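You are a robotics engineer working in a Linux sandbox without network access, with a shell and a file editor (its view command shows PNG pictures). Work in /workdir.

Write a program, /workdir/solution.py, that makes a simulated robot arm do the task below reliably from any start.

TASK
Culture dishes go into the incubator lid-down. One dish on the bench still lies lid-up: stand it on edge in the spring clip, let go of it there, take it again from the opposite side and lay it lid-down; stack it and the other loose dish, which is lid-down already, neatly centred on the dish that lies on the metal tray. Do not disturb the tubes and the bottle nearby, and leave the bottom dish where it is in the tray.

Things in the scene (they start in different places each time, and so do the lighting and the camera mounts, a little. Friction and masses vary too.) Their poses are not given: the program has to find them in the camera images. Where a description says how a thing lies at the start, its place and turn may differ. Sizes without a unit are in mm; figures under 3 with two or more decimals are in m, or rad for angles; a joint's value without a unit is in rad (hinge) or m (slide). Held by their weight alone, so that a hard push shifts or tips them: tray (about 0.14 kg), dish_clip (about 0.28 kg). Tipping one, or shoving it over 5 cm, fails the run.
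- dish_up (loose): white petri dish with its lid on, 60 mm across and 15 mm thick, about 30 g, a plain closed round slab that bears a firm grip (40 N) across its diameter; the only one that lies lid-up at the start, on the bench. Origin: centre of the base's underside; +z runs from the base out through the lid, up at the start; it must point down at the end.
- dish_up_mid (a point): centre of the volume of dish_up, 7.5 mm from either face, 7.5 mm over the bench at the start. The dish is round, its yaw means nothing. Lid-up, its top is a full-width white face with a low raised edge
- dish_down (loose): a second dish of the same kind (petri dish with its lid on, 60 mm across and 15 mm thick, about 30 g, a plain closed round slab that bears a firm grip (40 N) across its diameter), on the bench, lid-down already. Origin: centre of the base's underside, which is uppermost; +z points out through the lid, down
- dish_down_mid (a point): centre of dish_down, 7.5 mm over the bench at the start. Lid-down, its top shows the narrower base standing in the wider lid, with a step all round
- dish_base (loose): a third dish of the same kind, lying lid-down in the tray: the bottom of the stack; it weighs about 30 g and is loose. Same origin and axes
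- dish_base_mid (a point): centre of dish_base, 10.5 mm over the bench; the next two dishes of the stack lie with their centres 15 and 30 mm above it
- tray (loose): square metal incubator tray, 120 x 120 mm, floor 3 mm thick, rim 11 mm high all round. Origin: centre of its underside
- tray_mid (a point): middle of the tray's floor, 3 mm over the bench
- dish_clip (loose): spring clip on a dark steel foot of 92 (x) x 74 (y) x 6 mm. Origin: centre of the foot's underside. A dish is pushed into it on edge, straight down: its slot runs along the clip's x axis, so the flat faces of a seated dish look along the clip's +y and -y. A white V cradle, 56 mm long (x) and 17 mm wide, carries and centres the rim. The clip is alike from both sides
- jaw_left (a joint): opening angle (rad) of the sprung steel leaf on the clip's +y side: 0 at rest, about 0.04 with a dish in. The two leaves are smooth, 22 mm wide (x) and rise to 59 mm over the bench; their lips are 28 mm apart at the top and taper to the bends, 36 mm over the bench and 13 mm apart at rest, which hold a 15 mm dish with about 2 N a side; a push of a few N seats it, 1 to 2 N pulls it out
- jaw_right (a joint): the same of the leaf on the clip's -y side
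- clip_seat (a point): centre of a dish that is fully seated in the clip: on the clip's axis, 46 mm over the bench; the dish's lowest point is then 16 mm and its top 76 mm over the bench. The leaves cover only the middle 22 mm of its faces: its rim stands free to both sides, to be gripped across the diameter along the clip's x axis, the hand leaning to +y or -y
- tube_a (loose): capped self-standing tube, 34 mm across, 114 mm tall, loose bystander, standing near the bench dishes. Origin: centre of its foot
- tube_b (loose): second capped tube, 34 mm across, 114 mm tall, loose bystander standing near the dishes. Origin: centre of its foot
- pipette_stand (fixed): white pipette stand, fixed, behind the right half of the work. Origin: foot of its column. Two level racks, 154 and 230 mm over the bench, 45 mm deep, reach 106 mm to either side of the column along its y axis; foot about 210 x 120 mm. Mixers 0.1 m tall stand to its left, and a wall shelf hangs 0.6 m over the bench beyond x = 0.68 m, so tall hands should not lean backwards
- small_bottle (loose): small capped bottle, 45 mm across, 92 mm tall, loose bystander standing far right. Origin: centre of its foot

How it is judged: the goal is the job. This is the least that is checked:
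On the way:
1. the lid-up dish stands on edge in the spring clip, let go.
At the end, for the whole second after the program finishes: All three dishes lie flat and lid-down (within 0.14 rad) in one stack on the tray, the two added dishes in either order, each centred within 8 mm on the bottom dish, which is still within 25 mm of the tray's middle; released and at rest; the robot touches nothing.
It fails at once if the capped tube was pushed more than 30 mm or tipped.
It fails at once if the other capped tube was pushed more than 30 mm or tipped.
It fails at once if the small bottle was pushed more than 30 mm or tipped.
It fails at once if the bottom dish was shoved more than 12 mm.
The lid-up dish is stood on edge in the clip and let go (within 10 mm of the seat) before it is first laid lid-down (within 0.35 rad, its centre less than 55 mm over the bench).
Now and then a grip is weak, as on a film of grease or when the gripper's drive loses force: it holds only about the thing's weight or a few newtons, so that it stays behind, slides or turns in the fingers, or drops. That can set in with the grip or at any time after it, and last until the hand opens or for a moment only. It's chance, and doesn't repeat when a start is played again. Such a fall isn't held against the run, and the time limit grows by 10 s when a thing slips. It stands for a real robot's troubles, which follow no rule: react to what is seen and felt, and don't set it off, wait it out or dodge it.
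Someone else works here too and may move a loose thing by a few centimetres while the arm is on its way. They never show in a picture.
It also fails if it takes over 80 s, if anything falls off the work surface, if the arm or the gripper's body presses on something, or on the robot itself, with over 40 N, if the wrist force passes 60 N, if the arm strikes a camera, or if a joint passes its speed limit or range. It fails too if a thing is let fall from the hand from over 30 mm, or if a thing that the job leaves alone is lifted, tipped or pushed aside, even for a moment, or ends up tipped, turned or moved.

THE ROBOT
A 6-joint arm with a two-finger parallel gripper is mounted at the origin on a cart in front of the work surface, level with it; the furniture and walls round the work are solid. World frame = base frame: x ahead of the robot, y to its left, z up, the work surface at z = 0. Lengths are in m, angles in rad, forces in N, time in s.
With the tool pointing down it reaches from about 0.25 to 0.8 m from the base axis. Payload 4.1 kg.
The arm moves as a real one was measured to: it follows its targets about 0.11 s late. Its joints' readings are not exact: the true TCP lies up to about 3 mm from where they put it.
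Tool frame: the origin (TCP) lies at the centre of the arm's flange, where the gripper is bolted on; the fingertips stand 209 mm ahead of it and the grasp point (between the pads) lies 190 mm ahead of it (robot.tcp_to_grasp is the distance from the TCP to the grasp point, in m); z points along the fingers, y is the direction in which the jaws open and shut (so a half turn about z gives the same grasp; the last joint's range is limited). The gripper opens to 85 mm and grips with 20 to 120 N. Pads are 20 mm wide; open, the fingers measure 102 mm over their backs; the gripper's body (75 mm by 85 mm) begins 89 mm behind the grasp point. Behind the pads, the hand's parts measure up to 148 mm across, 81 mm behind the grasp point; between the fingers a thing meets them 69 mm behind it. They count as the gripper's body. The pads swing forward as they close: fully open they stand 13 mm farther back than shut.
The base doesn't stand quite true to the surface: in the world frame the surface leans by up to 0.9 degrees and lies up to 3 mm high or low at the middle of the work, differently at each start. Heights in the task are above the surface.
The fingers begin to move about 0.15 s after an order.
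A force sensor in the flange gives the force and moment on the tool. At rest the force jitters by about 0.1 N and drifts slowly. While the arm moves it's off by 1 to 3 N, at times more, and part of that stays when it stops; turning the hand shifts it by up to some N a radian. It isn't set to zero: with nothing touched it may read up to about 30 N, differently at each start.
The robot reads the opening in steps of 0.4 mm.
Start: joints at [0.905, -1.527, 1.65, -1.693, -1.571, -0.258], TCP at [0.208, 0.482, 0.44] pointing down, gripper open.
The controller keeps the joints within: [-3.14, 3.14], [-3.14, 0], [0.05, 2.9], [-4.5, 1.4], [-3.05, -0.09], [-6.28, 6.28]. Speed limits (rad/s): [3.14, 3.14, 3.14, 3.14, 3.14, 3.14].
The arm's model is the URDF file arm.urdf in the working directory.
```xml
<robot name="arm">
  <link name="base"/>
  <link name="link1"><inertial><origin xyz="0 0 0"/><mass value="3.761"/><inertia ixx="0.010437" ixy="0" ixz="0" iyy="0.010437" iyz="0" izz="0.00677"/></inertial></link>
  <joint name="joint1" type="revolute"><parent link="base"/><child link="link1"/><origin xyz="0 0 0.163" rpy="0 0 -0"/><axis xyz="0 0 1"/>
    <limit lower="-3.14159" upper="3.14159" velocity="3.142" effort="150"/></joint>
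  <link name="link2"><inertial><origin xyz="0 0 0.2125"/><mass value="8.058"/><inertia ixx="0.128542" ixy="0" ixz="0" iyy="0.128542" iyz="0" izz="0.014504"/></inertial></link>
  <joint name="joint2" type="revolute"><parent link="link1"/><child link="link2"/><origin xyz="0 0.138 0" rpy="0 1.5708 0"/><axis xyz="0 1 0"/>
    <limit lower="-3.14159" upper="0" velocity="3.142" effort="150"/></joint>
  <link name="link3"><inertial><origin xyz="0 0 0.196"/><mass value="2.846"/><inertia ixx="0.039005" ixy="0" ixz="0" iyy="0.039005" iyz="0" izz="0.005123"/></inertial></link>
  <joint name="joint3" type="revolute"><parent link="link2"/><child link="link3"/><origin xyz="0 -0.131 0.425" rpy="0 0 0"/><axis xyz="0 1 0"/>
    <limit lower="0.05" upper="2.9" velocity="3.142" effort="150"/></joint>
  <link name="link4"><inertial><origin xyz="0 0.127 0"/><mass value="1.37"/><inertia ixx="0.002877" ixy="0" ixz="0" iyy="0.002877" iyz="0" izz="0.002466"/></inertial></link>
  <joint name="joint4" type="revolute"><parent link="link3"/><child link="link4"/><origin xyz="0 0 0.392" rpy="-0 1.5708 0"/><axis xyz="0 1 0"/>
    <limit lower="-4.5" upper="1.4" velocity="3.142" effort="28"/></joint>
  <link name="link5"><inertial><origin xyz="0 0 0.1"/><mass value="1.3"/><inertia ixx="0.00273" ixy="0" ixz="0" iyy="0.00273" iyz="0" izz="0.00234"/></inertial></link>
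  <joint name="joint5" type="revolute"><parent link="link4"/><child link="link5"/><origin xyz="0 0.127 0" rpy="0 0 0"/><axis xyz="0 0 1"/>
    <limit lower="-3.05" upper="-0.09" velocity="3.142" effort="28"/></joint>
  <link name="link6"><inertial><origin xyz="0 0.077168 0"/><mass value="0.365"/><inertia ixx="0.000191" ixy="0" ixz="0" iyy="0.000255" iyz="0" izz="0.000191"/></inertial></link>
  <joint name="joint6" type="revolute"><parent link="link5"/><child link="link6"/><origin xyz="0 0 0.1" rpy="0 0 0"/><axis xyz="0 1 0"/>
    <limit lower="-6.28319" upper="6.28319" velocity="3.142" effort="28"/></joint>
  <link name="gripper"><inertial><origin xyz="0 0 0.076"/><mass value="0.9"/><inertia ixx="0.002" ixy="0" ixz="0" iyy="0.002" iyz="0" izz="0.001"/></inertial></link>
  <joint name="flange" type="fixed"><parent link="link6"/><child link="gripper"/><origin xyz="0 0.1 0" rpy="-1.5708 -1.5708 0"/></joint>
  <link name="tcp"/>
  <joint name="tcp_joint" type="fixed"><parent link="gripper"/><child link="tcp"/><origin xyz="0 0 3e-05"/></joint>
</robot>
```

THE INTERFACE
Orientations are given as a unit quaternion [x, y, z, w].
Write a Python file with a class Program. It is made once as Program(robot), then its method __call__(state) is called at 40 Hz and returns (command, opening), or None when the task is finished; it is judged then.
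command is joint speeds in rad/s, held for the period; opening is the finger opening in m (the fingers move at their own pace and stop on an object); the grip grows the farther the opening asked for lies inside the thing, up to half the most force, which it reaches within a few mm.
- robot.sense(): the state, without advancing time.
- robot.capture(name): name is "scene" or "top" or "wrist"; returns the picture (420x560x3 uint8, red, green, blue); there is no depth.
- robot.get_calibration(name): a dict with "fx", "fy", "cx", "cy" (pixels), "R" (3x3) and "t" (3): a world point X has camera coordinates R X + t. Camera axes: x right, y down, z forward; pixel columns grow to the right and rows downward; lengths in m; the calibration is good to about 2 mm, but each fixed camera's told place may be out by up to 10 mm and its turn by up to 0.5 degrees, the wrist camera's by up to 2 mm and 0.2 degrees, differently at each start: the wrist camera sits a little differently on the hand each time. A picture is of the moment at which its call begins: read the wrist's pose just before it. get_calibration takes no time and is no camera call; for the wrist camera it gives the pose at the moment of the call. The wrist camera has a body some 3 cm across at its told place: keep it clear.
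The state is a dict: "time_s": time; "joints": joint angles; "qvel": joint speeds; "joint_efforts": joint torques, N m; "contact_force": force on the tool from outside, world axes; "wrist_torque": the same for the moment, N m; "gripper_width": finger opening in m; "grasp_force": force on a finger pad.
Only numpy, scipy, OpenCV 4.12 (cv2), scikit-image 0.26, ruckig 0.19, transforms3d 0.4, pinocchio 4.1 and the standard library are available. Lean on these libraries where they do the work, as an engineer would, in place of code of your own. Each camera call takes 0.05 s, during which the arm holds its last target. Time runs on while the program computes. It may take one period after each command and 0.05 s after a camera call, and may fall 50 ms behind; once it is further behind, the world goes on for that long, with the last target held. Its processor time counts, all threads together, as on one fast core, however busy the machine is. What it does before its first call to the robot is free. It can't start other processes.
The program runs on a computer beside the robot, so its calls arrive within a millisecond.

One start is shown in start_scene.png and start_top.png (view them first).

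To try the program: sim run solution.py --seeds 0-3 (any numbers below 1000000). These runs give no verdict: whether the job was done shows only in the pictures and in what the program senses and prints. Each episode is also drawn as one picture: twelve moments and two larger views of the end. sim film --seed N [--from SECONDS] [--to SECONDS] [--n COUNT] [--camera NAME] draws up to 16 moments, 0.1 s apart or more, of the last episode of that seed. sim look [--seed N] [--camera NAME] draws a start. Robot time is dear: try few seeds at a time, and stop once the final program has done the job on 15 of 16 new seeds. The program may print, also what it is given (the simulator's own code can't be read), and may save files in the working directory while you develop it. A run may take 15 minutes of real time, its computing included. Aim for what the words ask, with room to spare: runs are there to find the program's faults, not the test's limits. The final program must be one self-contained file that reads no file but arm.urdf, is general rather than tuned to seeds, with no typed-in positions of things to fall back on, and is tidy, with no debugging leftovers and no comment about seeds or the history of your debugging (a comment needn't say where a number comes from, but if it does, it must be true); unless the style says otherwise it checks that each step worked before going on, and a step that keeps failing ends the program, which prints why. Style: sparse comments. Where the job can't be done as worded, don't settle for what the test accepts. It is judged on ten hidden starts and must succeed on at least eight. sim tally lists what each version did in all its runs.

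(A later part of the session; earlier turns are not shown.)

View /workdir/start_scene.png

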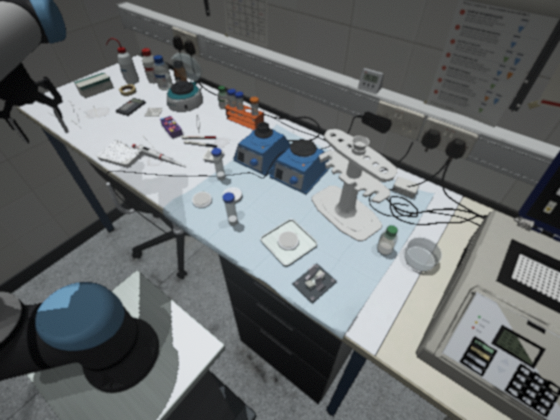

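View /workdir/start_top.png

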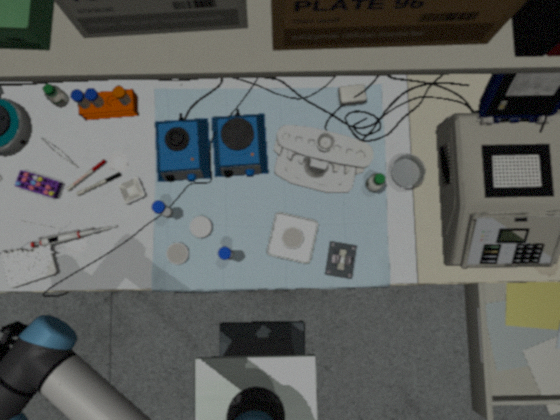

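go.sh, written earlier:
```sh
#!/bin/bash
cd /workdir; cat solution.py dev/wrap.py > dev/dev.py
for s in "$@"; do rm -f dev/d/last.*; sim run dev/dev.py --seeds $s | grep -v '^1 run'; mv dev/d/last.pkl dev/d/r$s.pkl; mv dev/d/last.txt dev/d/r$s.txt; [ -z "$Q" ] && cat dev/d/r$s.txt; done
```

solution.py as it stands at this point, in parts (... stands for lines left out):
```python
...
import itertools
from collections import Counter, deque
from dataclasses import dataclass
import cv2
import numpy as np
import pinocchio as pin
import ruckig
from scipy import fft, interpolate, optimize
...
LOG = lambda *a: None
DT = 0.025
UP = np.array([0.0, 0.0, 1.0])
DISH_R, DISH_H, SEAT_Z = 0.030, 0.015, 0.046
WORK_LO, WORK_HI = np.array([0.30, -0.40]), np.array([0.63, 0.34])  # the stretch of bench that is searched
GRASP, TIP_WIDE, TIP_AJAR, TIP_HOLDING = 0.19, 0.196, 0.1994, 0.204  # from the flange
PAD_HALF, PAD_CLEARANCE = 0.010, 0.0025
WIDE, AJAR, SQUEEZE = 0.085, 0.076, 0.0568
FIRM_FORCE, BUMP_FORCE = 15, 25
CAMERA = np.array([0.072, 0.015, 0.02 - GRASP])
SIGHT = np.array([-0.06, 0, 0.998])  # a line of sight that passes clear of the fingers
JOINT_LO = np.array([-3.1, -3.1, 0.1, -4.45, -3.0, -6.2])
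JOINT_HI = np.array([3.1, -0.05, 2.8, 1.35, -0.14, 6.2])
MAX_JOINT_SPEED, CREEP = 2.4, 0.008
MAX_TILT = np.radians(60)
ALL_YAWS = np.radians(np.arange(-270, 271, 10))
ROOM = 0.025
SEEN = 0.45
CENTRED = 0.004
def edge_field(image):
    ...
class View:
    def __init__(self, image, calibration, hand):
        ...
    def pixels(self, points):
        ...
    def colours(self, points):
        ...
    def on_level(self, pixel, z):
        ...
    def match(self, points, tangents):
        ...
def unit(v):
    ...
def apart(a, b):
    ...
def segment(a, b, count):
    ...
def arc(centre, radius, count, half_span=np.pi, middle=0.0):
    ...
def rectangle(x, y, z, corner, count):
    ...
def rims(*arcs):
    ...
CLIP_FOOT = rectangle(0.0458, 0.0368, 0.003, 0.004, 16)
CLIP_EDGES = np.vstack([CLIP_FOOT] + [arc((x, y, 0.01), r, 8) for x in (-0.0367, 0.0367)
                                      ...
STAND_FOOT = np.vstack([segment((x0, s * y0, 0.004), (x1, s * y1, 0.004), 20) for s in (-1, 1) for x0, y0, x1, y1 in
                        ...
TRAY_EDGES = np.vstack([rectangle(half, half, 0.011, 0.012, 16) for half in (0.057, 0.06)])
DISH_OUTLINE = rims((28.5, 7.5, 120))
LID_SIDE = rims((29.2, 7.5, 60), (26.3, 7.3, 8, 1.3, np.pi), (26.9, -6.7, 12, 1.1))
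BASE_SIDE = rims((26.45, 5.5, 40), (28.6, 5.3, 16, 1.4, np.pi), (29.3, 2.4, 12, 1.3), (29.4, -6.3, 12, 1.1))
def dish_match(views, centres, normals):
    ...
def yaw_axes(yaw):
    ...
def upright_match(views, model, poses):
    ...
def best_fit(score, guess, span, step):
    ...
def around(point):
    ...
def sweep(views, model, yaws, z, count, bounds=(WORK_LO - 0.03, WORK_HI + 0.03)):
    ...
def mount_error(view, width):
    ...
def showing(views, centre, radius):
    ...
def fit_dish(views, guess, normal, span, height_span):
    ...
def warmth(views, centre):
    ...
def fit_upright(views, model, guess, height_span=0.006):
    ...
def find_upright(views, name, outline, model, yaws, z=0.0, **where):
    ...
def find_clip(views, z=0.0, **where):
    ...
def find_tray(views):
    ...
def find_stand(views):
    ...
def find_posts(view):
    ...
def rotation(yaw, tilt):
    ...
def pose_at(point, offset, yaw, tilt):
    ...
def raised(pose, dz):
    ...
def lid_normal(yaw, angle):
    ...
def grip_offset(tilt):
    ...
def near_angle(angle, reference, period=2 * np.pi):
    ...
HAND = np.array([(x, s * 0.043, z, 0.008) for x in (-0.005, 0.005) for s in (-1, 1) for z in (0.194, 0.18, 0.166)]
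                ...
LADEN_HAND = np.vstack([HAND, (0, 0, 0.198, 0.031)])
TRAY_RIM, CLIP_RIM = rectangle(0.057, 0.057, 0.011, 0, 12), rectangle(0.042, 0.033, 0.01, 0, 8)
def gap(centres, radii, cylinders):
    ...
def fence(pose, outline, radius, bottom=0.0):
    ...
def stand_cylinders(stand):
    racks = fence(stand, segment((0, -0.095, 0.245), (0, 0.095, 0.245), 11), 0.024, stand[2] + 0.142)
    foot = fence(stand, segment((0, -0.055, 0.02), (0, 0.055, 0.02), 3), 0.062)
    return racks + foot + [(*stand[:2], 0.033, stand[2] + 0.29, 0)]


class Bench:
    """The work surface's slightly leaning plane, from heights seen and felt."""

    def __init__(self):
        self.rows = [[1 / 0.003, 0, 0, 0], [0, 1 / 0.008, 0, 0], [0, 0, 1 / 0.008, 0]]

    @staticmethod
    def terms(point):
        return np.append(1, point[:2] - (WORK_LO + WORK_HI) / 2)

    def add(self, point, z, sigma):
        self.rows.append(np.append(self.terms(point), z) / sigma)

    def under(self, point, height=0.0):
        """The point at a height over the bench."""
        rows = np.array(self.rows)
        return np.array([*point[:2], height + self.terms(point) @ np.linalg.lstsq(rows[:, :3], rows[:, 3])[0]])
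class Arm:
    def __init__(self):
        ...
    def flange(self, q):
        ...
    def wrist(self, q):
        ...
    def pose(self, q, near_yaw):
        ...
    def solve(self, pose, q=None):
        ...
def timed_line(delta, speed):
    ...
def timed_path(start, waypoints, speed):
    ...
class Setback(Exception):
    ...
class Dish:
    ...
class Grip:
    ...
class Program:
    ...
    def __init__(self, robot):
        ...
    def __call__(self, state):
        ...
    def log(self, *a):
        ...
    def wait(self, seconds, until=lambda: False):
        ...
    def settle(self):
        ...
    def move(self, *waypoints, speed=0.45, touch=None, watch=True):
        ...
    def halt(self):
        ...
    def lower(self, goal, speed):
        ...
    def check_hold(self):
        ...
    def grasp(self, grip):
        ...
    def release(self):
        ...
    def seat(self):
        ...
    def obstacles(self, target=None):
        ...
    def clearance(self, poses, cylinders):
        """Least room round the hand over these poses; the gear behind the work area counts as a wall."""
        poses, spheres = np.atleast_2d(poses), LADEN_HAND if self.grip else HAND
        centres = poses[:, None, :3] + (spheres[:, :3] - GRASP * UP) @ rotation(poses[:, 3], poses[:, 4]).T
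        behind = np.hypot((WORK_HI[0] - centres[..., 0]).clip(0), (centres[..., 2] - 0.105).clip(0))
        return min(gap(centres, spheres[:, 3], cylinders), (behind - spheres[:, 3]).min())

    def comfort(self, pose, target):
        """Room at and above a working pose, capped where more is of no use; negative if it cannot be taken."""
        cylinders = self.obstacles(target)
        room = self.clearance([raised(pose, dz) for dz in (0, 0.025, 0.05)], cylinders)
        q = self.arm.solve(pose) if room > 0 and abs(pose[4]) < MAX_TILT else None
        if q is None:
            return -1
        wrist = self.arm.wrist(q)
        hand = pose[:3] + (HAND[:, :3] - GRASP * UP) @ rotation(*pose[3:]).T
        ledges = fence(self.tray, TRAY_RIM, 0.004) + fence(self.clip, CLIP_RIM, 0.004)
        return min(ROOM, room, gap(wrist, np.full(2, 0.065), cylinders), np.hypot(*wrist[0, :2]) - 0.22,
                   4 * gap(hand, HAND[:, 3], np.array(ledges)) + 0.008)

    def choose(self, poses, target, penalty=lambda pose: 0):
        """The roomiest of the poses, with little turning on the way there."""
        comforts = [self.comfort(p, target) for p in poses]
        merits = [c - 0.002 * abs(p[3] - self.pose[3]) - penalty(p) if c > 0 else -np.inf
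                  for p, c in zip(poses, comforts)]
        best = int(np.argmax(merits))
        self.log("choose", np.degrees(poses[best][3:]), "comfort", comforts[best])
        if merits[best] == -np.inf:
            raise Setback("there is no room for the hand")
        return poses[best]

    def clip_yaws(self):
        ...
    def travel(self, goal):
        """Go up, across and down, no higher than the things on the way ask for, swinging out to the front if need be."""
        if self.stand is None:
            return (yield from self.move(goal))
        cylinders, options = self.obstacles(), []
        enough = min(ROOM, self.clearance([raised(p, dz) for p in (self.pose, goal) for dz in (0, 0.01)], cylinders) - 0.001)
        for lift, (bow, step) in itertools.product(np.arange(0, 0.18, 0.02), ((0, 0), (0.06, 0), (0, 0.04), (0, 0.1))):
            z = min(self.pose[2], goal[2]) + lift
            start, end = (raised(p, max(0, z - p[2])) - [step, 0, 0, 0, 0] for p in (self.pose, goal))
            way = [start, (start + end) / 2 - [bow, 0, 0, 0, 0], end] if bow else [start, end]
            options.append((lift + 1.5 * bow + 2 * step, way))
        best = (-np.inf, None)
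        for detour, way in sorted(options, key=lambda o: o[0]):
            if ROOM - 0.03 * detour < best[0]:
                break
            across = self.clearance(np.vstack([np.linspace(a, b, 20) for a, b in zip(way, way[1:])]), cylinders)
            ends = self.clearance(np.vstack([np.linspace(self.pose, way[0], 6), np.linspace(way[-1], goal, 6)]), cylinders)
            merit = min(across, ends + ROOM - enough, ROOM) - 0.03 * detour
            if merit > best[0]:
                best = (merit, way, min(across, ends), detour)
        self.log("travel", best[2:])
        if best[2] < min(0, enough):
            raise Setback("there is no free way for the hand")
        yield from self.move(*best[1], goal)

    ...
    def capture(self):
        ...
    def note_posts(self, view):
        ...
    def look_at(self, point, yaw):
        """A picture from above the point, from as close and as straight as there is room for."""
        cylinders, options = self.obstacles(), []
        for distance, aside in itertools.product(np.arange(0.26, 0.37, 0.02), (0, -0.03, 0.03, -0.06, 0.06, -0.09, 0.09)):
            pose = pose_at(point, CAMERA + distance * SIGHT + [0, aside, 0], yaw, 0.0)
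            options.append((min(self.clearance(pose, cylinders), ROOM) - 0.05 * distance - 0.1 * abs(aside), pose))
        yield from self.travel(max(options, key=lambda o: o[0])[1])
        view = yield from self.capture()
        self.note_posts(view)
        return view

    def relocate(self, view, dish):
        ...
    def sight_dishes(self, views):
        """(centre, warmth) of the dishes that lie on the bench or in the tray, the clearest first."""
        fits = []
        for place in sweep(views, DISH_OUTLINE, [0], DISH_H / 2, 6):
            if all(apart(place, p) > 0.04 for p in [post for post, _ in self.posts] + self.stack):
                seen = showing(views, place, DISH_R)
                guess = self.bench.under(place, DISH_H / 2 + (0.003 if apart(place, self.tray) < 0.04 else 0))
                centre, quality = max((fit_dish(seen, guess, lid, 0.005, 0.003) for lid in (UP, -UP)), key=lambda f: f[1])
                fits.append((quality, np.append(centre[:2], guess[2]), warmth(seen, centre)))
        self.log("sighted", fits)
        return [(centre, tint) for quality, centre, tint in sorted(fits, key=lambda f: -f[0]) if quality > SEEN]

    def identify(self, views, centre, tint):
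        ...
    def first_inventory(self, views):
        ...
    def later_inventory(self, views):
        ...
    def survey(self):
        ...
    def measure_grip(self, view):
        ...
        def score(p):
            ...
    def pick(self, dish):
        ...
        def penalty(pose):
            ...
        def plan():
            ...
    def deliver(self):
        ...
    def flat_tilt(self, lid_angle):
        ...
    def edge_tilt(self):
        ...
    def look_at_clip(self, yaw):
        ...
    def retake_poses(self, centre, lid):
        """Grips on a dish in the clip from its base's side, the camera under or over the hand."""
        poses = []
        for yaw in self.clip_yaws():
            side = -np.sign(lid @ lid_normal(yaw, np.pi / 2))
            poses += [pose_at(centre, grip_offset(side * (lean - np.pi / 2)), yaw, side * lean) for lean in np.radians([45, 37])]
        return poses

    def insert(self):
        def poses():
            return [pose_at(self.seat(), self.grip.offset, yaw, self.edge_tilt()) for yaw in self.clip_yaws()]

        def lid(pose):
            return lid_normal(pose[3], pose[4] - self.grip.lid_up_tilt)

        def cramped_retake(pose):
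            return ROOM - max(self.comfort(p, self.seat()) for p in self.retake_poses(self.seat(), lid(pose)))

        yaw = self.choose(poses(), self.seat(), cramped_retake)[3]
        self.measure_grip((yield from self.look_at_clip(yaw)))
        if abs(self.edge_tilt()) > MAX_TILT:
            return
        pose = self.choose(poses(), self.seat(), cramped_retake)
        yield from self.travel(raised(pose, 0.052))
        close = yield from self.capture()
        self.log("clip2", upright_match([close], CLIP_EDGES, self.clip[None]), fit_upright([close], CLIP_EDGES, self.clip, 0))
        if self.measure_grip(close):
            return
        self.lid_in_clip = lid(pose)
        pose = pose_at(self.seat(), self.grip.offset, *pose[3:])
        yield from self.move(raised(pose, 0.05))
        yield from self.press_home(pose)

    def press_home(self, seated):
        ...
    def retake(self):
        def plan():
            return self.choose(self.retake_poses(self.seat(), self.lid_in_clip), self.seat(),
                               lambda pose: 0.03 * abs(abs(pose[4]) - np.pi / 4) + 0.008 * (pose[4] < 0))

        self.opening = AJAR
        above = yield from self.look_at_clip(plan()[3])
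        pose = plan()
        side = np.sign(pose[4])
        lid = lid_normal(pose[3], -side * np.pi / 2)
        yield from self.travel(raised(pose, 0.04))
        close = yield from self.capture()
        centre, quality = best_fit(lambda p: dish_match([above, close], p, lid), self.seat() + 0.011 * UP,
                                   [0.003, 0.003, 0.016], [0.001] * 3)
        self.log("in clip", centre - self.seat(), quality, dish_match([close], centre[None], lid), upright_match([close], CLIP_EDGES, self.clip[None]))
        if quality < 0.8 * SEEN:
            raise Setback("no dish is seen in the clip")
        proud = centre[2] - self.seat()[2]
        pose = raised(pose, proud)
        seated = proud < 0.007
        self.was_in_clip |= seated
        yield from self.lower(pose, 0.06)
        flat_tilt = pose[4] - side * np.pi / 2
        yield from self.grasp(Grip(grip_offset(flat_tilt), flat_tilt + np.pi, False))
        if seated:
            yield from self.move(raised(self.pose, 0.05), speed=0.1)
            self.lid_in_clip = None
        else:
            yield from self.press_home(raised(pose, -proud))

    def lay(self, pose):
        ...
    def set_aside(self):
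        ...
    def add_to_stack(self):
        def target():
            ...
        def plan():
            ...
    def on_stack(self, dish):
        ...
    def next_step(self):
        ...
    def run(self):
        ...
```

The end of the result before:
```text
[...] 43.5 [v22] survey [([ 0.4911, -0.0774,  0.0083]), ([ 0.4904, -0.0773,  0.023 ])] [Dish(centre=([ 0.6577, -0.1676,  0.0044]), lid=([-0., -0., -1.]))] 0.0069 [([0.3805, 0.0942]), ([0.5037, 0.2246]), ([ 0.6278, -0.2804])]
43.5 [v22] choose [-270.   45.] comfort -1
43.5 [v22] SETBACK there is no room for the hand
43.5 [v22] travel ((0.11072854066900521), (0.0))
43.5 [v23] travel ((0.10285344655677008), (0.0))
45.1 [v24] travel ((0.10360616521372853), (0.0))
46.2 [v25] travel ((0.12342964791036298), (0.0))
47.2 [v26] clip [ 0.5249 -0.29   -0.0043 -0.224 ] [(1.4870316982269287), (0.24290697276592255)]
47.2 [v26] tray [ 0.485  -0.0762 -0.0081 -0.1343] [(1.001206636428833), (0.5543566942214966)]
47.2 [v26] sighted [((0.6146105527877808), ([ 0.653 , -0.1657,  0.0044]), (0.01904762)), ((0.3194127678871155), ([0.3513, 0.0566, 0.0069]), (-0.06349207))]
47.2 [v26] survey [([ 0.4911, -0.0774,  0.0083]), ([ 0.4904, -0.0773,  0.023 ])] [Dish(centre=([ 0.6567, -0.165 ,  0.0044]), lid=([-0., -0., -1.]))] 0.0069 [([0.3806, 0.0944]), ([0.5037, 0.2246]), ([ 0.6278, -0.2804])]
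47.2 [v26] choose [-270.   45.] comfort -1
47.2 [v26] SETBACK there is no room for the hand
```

```bash
cd /workdir; cat > dev/e2.py <<'E'
exec(open('dev/ed.py').read())
fn("gap",'''
def gaps(centres, radii, cylinders):
    """Least distance of the spheres from each upright cylinder (x, y, radius, top, bottom)."""
    x, y, z = (centres[..., None, i] for i in range(3))
    aside = np.hypot(x - cylinders[:, 0], y - cylinders[:, 1]) - cylinders[:, 2]
    beyond = np.maximum(z - cylinders[:, 3], cylinders[:, 4] - z)
    return (np.hypot(aside.clip(0), beyond.clip(0)) - radii[:, None]).reshape(-1, len(cylinders)).min(0)


def straight_up(pose):
    return [raised(pose, 0.025), raised(pose, 0.05)]


def way_into_clip(pose):
    """Where the open hand waits before it takes a dish from the clip: low, to stay under the stand's racks."""
    return raised(pose, 0.015) + np.append(0.04 * lid_normal(pose[3], np.sign(pose[4]) * np.pi / 2), [0, 0])


def way_out_of_clip(pose):
    """Up past the leaves' bends, then on along the slot towards the robot."""
    slot = rotation(*pose[3:])[:, 1]
    return [raised(pose, 0.025), raised(pose, 0.05) - np.append(0.025 * np.sign(slot[0]) * slot, [0, 0])]
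''','')
fn("clearance",'''
    def clearances(self, poses, cylinders):
        """The hand's least distance from each cylinder, and from the gear behind the work area, over these poses."""
        poses, spheres = np.atleast_2d(poses), LADEN_HAND if self.grip else HAND
        centres = poses[:, None, :3] + (spheres[:, :3] - GRASP * UP) @ rotation(poses[:, 3], poses[:, 4]).T
        behind = np.hypot((WORK_HI[0] - centres[..., 0]).clip(0), (centres[..., 2] - 0.105).clip(0))
        return np.append(gaps(centres, spheres[:, 3], cylinders), (behind - spheres[:, 3]).min())
''')
rep("def comfort(self, pose, target):","def comfort(self, pose, target, way=straight_up):")
rep("Room at and above a working pose,","Room at a working pose and on the way from it,")
rep("self.clearance([raised(pose, dz) for dz in (0, 0.025, 0.05)], cylinders)","self.clearances([pose, *way(pose)], cylinders).min()")
rep("gap(wrist, np.full(2, 0.065), cylinders)","*gaps(wrist, np.full(2, 0.065), cylinders)")
rep("4 * gap(hand, HAND[:, 3], np.array(ledges))","4 * gaps(hand, HAND[:, 3], np.array(ledges)).min()")
rep("penalty=lambda pose: 0):","penalty=lambda pose: 0, way=straight_up):")
rep("[self.comfort(p, target) for p in poses]","[self.comfort(p, target, way) for p in poses]")
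rep("min(self.clearance(pose, cylinders), ROOM)","min(*self.clearances(pose, cylinders), ROOM)")
a=s.index("        enough = min(ROOM, self.clearance("); b=s.index("        for lift, (bow")
s=s[:a]+"        enough = np.minimum(ROOM, self.clearances([self.pose, goal], cylinders))\n"+s[b:]
a=s.index("        best = (-np.inf, None)"); b=s.index("    # Looking")
s=s[:a]+'''        least_cost, best, shortfall = np.inf, None, None
        for detour, way in sorted(options, key=lambda o: o[0]):
            if 0.04 * detour > least_cost:
                break
            stops = [self.pose, *way, goal]
            room = self.clearances(np.vstack([np.linspace(a, b, 16) for a, b in zip(stops, stops[1:])]), cylinders)
            cost = (enough - room).max() + 0.04 * detour
            if cost < least_cost:
                least_cost, best, blocked = cost, way, (room < np.minimum(0, enough - 0.001)).any()
                info = (detour, room.min(), (enough - room).max())
        self.log("travel", info)
        if blocked:
            raise Setback("there is no free way for the hand")
        yield from self.move(*best, goal)

'''.replace("least_cost, best, shortfall = np.inf, None, None","least_cost, best, blocked = np.inf, None, True")+s[b:]
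rep("np.radians([45, 37])]\n        return poses","np.radians([45, 37, 53])]\n        return poses")
rep("""    def insert(self):
""","""    @staticmethod
    def retake_way(pose):
        return [way_into_clip(pose), *way_out_of_clip(pose)]

    def insert(self):
""")
rep("max(self.comfort(p, self.seat()) for p in self.retake_poses(self.seat(), lid(pose)))","max(self.comfort(p, self.seat(), self.retake_way) for p in self.retake_poses(self.seat(), lid(pose)))")
rep("+ 0.008 * (pose[4] < 0))","+ 0.008 * (pose[4] < 0), self.retake_way)")
rep("yield from self.travel(raised(pose, 0.04))","yield from self.travel(way_into_clip(pose))")
rep("yield from self.move(raised(self.pose, 0.05), speed=0.1)","yield from self.move(*way_out_of_clip(self.pose), speed=0.1)")
rep("yield from self.lower(pose, 0.06)","yield from self.lower(pose, 0.06)")
rep("[post for post, _ in self.posts] + self.stack):","[post for post, _ in self.posts] + self.stack + [self.stand]):")
rep("if quality > SEEN]\n\n    def identify","if quality > 1.2 * SEEN]\n\n    def identify")
save()
E
python dev/e2.py; dev/go.sh 5 6 7 | cut -c1-300
```

```text
seed 5: ran (47.71 s, 1.88 s of it while the program computed)
  peaks (forces smoothed over 0.04 s; joint_speed as a share of its limit): {'wrist_N': 14.69, 'joint_speed': 0.75}
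  printed:
    All three dishes are stacked lid-down.
seed 5 drawn, picture: /workdir/pics/film_22_5.png
4.6 [v3] clip [ 0.5252 -0.2894 -0.0048 -0.2275] [(1.4773736000061035), (0.34910306334495544)]
4.6 [v3] tray [ 0.4822 -0.0731 -0.0081 -0.1379] [(0.7884393334388733), (0.342515230178833)]
4.6 [v3] pipette stand [ 0.6562 -0.1689 -0.0064 -0.2622] [(1.203934907913208), (0.7405909299850464)]
4.6 [v3] sighted [((1.1066796779632568), ([ 0.4913, -0.0766,  0.0075]), (0.02247191)), ((1.1589956283569336), ([0.437 , 0.1875, 0.0059]), (0.022875817)), ((0.9697549939155579), ([0.5281, 0.1562, 0.0056]), (-0.00867052))]
4.6 [v3] dish z -0.0050
4.6 [v3] dish z -0.0018
4.6 [v3] survey [([ 0.4913, -0.0764,  0.0075])] [Dish(centre=([0.5271, 0.1563, 0.0056]), lid=([0., 0., 1.])), Dish(centre=([0.4373, 0.187 , 0.0059]), lid=([-0., -0., -1.]))] 0.0069 [([0.3805, 0.0942]), ([0.5036, 0.2245]), ([ 0.627 , -0.2792])]
4.6 [v3] choose [70.  0.] comfort 0.0115
4.6 [v3] travel ((0.06), (0.032037162084029645), (-0.007037162084029644))
7.5 [v4] relocate [0.4373 0.187  0.0053] (([0.4376, 0.1874, 0.0053]), (1.1079504489898682)) 0.8032 0.0235
7.5 [v4] travel ((0.0), (0.01924848732098717), (0.0))
8.3 [v5] hover [0.0009 0.     0.0032] 1.3044
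10.3 [v5] touch 0.0030 [0.4376 0.1874 0.0053]
11.1 [v5] grasp 0.0575 27.8523
11.1 [v6] in hand 0.0004 1.2564 [ 0.0005  0.0005 -0.0026] 1.2631
11.6 [v6] choose [70.  0.] comfort 0.0250
11.6 [v6] travel ((0.12), (0.01921888176669318), (0.0))
14.0 [v7] relocate [ 0.4913 -0.0764  0.0083] (([ 0.4911, -0.0773,  0.0083]), (1.24436354637146)) 0.3524 0.0225
14.0 [v7] in hand 0.0000 1.1600 [ 0.      0.0003 -0.0016] 1.1652
14.0 [v7] choose [70.  0.] comfort 0.0250
14.0 [v7] travel ((0.0), (0.002676186549614476), (0.0))
14.9 [v8] tray2 [0.9976] [0.7501] (([ 0.4842, -0.0801, -0.0078, -0.1359]), (0.9284448027610779)) [ 0.4843 -0.0773 -0.0087 -0.1327]
14.9 [v8] in hand -0.0000 1.0930 [ 0.      0.0012 -0.0181] 1.1106
16.9 [v8] placed True -0.0004
17.6 [v8] travel ((0.0), (0.022674861572041287), (0.0))
18.4 [v9] relocate [ 0.4911 -0.0773  0.023 ] (([ 0.4904, -0.0773,  0.023 ]), (1.2709038257598877)) 0.3393 0.0233
18.4 [v9] after [-0.0008 -0.     -0.0004]
18.4 [v9] choose [-100.   45.] comfort 0.0250
18.4 [v9] travel ((0.0), (0.030906058488540965), (-0.005906058488540963))
20.7 [v10] relocate [0.5271 0.1563 0.0075] (([0.5302, 0.1544, 0.0075]), (1.102562665939331)) 0.2807 -0.0082
20.7 [v10] travel ((0.08), (0.02525989494353978), (-0.00025989494353977766))
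22.4 [v11] hover [ 0.0002 -0.0029  0.0031] 0.9958
24.5 [v11] touch 0.0003 [0.5302 0.1544 0.0075]
25.2 [v11] grasp 0.0571 26.2774
25.2 [v12] in hand 0.0002 0.8874 [-0.0003  0.0005 -0.0218] 0.9937
25.8 [v12] choose [ 76.9632 -45.    ] comfort 0.0250
25.8 [v12] travel ((0.21), (0.024672772065591264), (6.493240199016703e-06))
29.7 [v13] clip [ 0.5251 -0.2906 -0.0053 -0.2271] [(1.514237403869629), (0.30361780524253845)]
29.7 [v13] in hand -0.0001 0.8592 [0.0003 0.0009 0.0115] 0.9108
29.7 [v13] choose [ 76.9883 -45.    ] comfort 0.0250
29.7 [v13] travel ((0.0), (0.0055550823538343674), (0.0))
31.0 [v14] clip2 [0.2622] (([ 0.5268, -0.2904, -0.0053, -0.2322]), (0.6355466246604919))
31.0 [v14] in hand 0.0002 0.7951 [0.0003 0.0011 0.0157] 0.8619
33.7 [v14] seated True 0.0022
34.5 [v14] choose [76.9883 45.    ] comfort 0.0005
34.5 [v14] travel ((0.0), (0.01398380734774127), (0.0))
35.6 [v15] clip [ 0.5247 -0.2914 -0.0053 -0.2237] [(1.5459768772125244), (0.3399483561515808)]
35.6 [v15] choose [77.1846 45.    ] comfort 0.0009
35.6 [v15] travel ((0.2), (0.005372095043449855), (0.004057917538466276))
37.9 [v16] in clip [0.0002 0.     0.0014] 0.8468 [0.9174] [0.8687]
39.4 [v16] grasp 0.0571 24.6864
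40.3 [v16] choose [ 80. -45.] comfort 0.0250
40.3 [v16] travel ((0.0), (0.004961480882071323), (0.0))
41.4 [v17] relocate [ 0.4904 -0.0773  0.023 ] (([ 0.4905, -0.0774,  0.023 ]), (1.2720634937286377)) 0.2291 0.0220
41.4 [v17] in hand 0.0001 1.0185 [0.0001 0.0018 0.0087] 1.0846
41.4 [v17] choose [ 80. -45.] comfort 0.0250
41.4 [v17] travel ((0.0), (0.007775025548478129), (0.0))
42.8 [v18] tray2 [1.1818] [0.2882] (([ 0.4854, -0.0739, -0.0063, -0.082 ]), (0.44671839475631714)) [ 0.4844 -0.0772 -0.0088 -0.1337]
42.8 [v18] in hand 0.0001 0.9825 [0.     0.0027 0.0463] 1.0458
44.5 [v18] placed True 0.0017
45.3 [v18] travel ((0.0), (0.02303822401757909), (0.0))
46.4 [v19] relocate [ 0.4913 -0.0775  0.0397] (([ 0.4901, -0.0774,  0.0397]), (1.2132103443145752)) 0.2196 0.0233
46.4 [v19] after [-0.0011 -0.      0.0017]
seed 6: ran (46.54 s, 1.97 s of it while the program computed)
  peaks (forces smoothed over 0.04 s; joint_speed as a share of its limit): {'wrist_N': 11.81, 'joint_speed': 0.63}
  printed:
    All three dishes are stacked lid-down.
seed 6 drawn, picture: /workdir/pics/film_23_6.png
4.6 [v3] clip [ 0.4783 -0.0317  0.0016  0.0368] [(1.1648027896881104), (0.191986083984375)]
4.6 [v3] tray [ 0.43   -0.264  -0.0053 -0.1107] [(1.0876693725585938), (0.32206442952156067)]
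4.6 [v3] pipette stand [ 0.6541 -0.1695  0.0016 -0.2471] [(1.335052251815796), (0.6258432269096375)]
4.6 [v3] sighted [((1.153397560119629), ([0.4178, 0.1649, 0.0088]), (0.011627907)), ((1.0517514944076538), ([0.5066, 0.1561, 0.0088]), (0.04721117)), ((0.898711085319519), ([ 0.4258, -0.2713,  0.0118]), (0.043269232)), ((0.13011042773723602), ([ 0.4897, -0.3802,  0.0088]), (0.0041152956))]
4.6 [v3] dish z -0.0004
4.6 [v3] dish z -0.0031
4.6 [v3] survey [([ 0.4259, -0.2709,  0.0118])] [Dish(centre=([0.5064, 0.1568, 0.0088]), lid=([-0., -0., -1.])), Dish(centre=([0.4179, 0.1649, 0.0088]), lid=([0., 0., 1.]))] 0.0274 [([0.3967, 0.0925]), ([0.5332, 0.2367]), ([ 0.5734, -0.3161])]
4.6 [v3] choose [40.  0.] comfort 0.0198
4.6 [v3] travel ((0.04), (0.02629461430452521), (-0.00129461430452521))
7.7 [v4] relocate [0.5064 0.1568 0.0075] (([0.5058, 0.157 , 0.0075]), (0.9102287292480469)) 0.5762 0.0446
7.7 [v4] travel ((0.0), (0.027112201602440072), (-0.002112201602440071))
8.4 [v5] hover [ 0.0014 -0.0001  0.0029] 1.2369
10.6 [v5] touch 0.0018 [0.5058 0.157  0.0075]
11.3 [v5] grasp 0.0575 27.7189
11.3 [v6] in hand 0.0009 1.1788 [ 0.0008  0.0005 -0.0246] 1.1947
11.9 [v6] choose [40.  0.] comfort 0.0250
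11.9 [v6] travel ((0.1), (0.027643643697873033), (-0.0026436436978730313))
14.6 [v7] relocate [ 0.4259 -0.2709  0.0111] (([ 0.4244, -0.2711,  0.0111]), (0.6985689997673035)) 0.2248 0.0437
14.6 [v7] in hand 0.0001 1.0742 [ 0.0001  0.0011 -0.0345] 1.0862
14.6 [v7] choose [40.  0.] comfort 0.0250
14.6 [v7] travel ((0.0), (0.002842491385674141), (0.0))
15.5 [v8] tray2 [0.9005] [0.6933] (([ 0.4324, -0.2641, -0.0053, -0.1122]), (1.0044463872909546)) [ 0.4298 -0.2632 -0.0059 -0.1125]
15.5 [v8] in hand -0.0000 1.0681 [-0.0001  0.0007 -0.037 ] 1.0945
17.2 [v8] placed True 0.0009
18.0 [v8] travel ((0.0), (0.022809827000019472), (0.0))
18.8 [v9] relocate [ 0.4244 -0.2712  0.027 ] (([ 0.4234, -0.2707,  0.027 ]), (0.7581107020378113)) 0.2565 0.0461
18.8 [v9] after [-0.001   0.0005  0.0009]
18.8 [v9] choose [100.  45.] comfort 0.0250
18.8 [v9] travel ((0.0), (0.031987017989413606), (-0.006987017989413605))
20.4 [v10] relocate [0.4179 0.1649 0.009 ] (([0.4183, 0.1658, 0.009 ]), (1.0023651123046875)) 0.5343 0.0117
20.4 [v10] travel ((0.06), (0.02446019598309846), (0.0005398040169015406))
22.0 [v11] hover [0.0006 0.0001 0.0018] 1.0767
24.0 [v11] touch 0.0013 [0.4183 0.1658 0.009 ]
24.7 [v11] grasp 0.0571 25.6009
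24.7 [v12] in hand 0.0002 0.9680 [ 0.0002  0.0015 -0.0044] 0.9788
25.3 [v12] choose [-87.8928 -45.    ] comfort 0.0200
25.3 [v12] travel ((0.14), (0.025646018872836407), (-0.0006460188728364055))
28.8 [v13] clip [ 0.4787 -0.0311  0.0018  0.0289] [(1.6052043437957764), (0.2612852156162262)]
28.8 [v13] in hand 0.0001 0.8052 [ 0.0001  0.0013 -0.0133] 0.8381
28.8 [v13] choose [-88.346 -45.   ] comfort 0.0209
28.8 [v13] travel ((0.0), (0.005421037174218893), (0.0))
30.1 [v14] clip2 [0.1605] (([ 0.477 , -0.0322,  0.0018,  0.0286]), (0.5992457270622253))
30.1 [v14] in hand -0.0001 0.7943 [-0.0001  0.0007 -0.003 ] 0.7985
32.9 [v14] seated True 0.0006
33.7 [v14] choose [-88.346  45.   ] comfort 0.0250
33.7 [v14] travel ((0.0), (0.012704310593671674), (0.0))
34.8 [v15] clip [ 0.4789 -0.0298  0.0016  0.0518] [(1.6012115478515625), (0.46521514654159546)]
34.8 [v15] choose [-87.0334  45.    ] comfort 0.0250
34.8 [v15] travel ((0.06), (0.022681433616708803), (0.0))
36.7 [v16] in clip [ 0.0006 -0.0011  0.0028] 0.7853 [0.8423] [0.608]
38.2 [v16] grasp 0.0571 25.1991
39.0 [v16] choose [-90. -45.] comfort 0.0250
39.0 [v16] travel ((0.0), (0.006432945050227831), (0.0))
40.1 [v17] relocate [ 0.4234 -0.2707  0.027 ] (([ 0.4227, -0.2709,  0.027 ]), (0.5932196378707886)) 0.2397 0.0444
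40.1 [v17] in hand 0.0010 1.0767 [0.001  0.001  0.0269] 1.1095
40.1 [v17] choose [-90. -45.] comfort 0.0250
40.1 [v17] travel ((0.0), (0.007429163651282732), (0.0))
41.5 [v18] tray2 [1.0772] [0.2207] (([ 0.4302, -0.2658, -0.0056, -0.0654]), (0.32036128640174866)) [ 0.431  -0.2649 -0.0051 -0.1165]
41.5 [v18] in hand 0.0000 1.0214 [0.     0.0014 0.0468] 1.0873
43.3 [v18] placed True -0.0000
44.1 [v18] travel ((0.0), (0.022780393255378336), (0.0))
45.2 [v19] relocate [ 0.4238 -0.2714  0.042 ] (([ 0.4244, -0.2698,  0.042 ]), (0.8056047558784485)) 0.1875 0.0444
45.2 [v19] after [ 0.0007  0.0015 -0.    ]
seed 7: ran (44.48 s, 1.8 s of it while the program computed)
  peaks (forces smoothed over 0.04 s; joint_speed as a share of its limit): {'wrist_N': 12.47, 'joint_speed': 0.67}
  printed:
    All three dishes are stacked lid-down.
seed 7 drawn, picture: /workdir/pics/film_24_7.png
4.6 [v3] clip [ 0.4925 -0.2859 -0.0016  0.1609] [(1.4348804950714111), (0.5011513233184814)]
4.6 [v3] tray [ 0.4309 -0.1158 -0.0081 -0.1708] [(1.0508402585983276), (0.5743995308876038)]
4.6 [v3] pipette stand [ 0.6546 -0.1696  0.0016 -0.2522] [(1.3903945684432983), (0.7597719430923462)]
4.6 [v3] sighted [((1.2861276865005493), ([0.4072, 0.2089, 0.007 ]), (0.03018868)), ((1.3440210819244385), ([0.5024, 0.1475, 0.0069]), (0.009836171)), ((1.0417808294296265), ([ 0.4289, -0.1206,  0.0094]), (0.032388665))]
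4.6 [v3] dish z -0.0053
4.6 [v3] dish z -0.0002
4.6 [v3] survey [([ 0.429 , -0.1202,  0.0094])] [Dish(centre=([0.5027, 0.147 , 0.0069]), lid=([0., 0., 1.])), Dish(centre=([0.4058, 0.2085, 0.007 ]), lid=([-0., -0., -1.]))] 0.0200 [([0.3824, 0.0751]), ([0.5663, 0.2373]), ([ 0.6257, -0.3132])]
4.6 [v3] choose [90.  0.] comfort 0.0250
4.6 [v3] travel ((0.04), (0.026695781704309383), (-0.001695781704309382))
7.7 [v4] relocate [0.4058 0.2085 0.0064] (([0.4067, 0.2093, 0.0064]), (0.9659040570259094)) 0.7451 0.0302
7.7 [v4] travel ((0.0), (0.027112201602440072), (-0.002112201602440071))
8.5 [v5] hover [0.0011 0.0004 0.0041] 1.2730
10.5 [v5] touch 0.0032 [0.4067 0.2093 0.0064]
11.2 [v5] grasp 0.0575 28.0228
11.2 [v6] in hand 0.0003 1.2115 [ 0.0003  0.0001 -0.0201] 1.2358
11.8 [v6] choose [90.  0.] comfort 0.0250
11.8 [v6] travel ((0.14), (0.031259058629777826), (-0.006259058629777825))
14.6 [v7] relocate [ 0.429  -0.1202  0.0099] (([ 0.4288, -0.1201,  0.0099]), (1.1113201379776)) 0.2078 0.0287
14.6 [v7] in hand -0.0000 1.1349 [-0.0001  0.0008 -0.0335] 1.1854
14.6 [v7] choose [90.  0.] comfort 0.0250
14.6 [v7] travel ((0.0), (0.002596109140140121), (0.0))
15.5 [v8] tray2 [0.9915] [0.7608] (([ 0.432 , -0.1182, -0.0055, -0.1645]), (0.8932256698608398)) [ 0.4287 -0.1175 -0.0073 -0.1707]
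15.5 [v8] in hand 0.0000 1.2325 [ 0.0001  0.     -0.0146] 1.2437
17.5 [v8] placed True -0.0011
18.2 [v8] travel ((0.0), (0.022629169312982842), (0.0))
19.0 [v9] relocate [ 0.4289 -0.1201  0.0238] (([ 0.4282, -0.1203,  0.0238]), (1.189069151878357)) 0.3301 0.0287
19.0 [v9] after [-0.0006 -0.0002 -0.0011]
19.0 [v9] choose [140.  45.] comfort 0.0250
19.0 [v9] travel ((0.0), (0.054182497941930294), (-0.029182497941930292))
20.4 [v10] relocate [0.5027 0.147  0.0088] (([0.5032, 0.1463, 0.0088]), (1.0426238775253296)) 0.2253 0.0094
20.4 [v10] travel ((0.0), (0.02426779592597562), (0.0007322040740243806))
21.5 [v11] hover [-0.0001  0.0009  0.0013] 1.2188
23.8 [v11] touch -0.0003 [0.5032 0.1463 0.0088]
24.5 [v11] grasp 0.0571 26.2522
24.5 [v12] in hand -0.0006 1.1776 [-0.0007  0.0001 -0.0043] 1.1815
25.1 [v12] choose [ 99.2187 -45.    ] comfort 0.0250
25.1 [v12] travel ((0.06), (0.02677943186731096), (-0.0017794318673109571))
27.2 [v13] clip [ 0.4924 -0.2868 -0.0022  0.1634] [(1.4666874408721924), (0.22668710350990295)]
27.2 [v13] in hand -0.0000 1.0149 [-0.     -0.0002 -0.0015] 1.0204
27.2 [v13] choose [ 99.363 -45.   ] comfort 0.0250
27.2 [v13] travel ((0.0), (0.005843938469973338), (0.0))
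28.5 [v14] clip2 [0.2634] (([ 0.4942, -0.2865, -0.0022,  0.1622]), (0.5358434319496155))
28.5 [v14] in hand 0.0000 0.8252 [ 0.      0.     -0.0015] 0.8252
31.3 [v14] seated True 0.0007
32.1 [v14] choose [99.363 45.   ] comfort 0.0250
32.1 [v14] travel ((0.0), (0.012997111899618503), (0.0))
33.2 [v15] clip [ 0.4923 -0.2868 -0.002   0.1652] [(1.506165623664856), (0.3602703809738159)]
33.2 [v15] choose [99.4663 45.    ] comfort 0.0250
33.2 [v15] travel ((0.06), (0.022681433616708803), (0.0))
35.0 [v16] in clip [ 0.0001 -0.0001  0.0002] 0.7858 [0.8569] [0.6551]
36.5 [v16] grasp 0.0571 24.4658
37.4 [v16] choose [100. -45.] comfort 0.0250
37.4 [v16] travel ((0.0), (0.003758997487057228), (0.0))
38.5 [v17] relocate [ 0.4282 -0.1203  0.0238] (([ 0.4283, -0.1203,  0.0238]), (1.206262230873108)) 0.1666 0.0287
38.5 [v17] in hand 0.0002 1.1388 [0.0002 0.0011 0.0182] 1.1631
38.5 [v17] choose [100. -45.] comfort 0.0250
38.5 [v17] travel ((0.0), (0.007722025155155292), (0.0))
39.8 [v18] tray2 [1.0286] [0.2733] (([ 0.4324, -0.115 , -0.0102, -0.163 ]), (0.6095975041389465)) [ 0.4287 -0.1176 -0.007  -0.1702]
39.8 [v18] in hand -0.0000 1.1428 [0.     0.0012 0.0167] 1.1748
41.3 [v18] placed True 0.0026
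42.0 [v18] travel ((0.0), (0.023016206540967123), (0.0))
43.1 [v19] relocate [ 0.4289 -0.1202  0.0414] (([ 0.4276, -0.1203,  0.0414]), (1.1855342388153076)) 0.3637 0.0292
43.1 [v19] after [-0.0014 -0.0001  0.0026]
```

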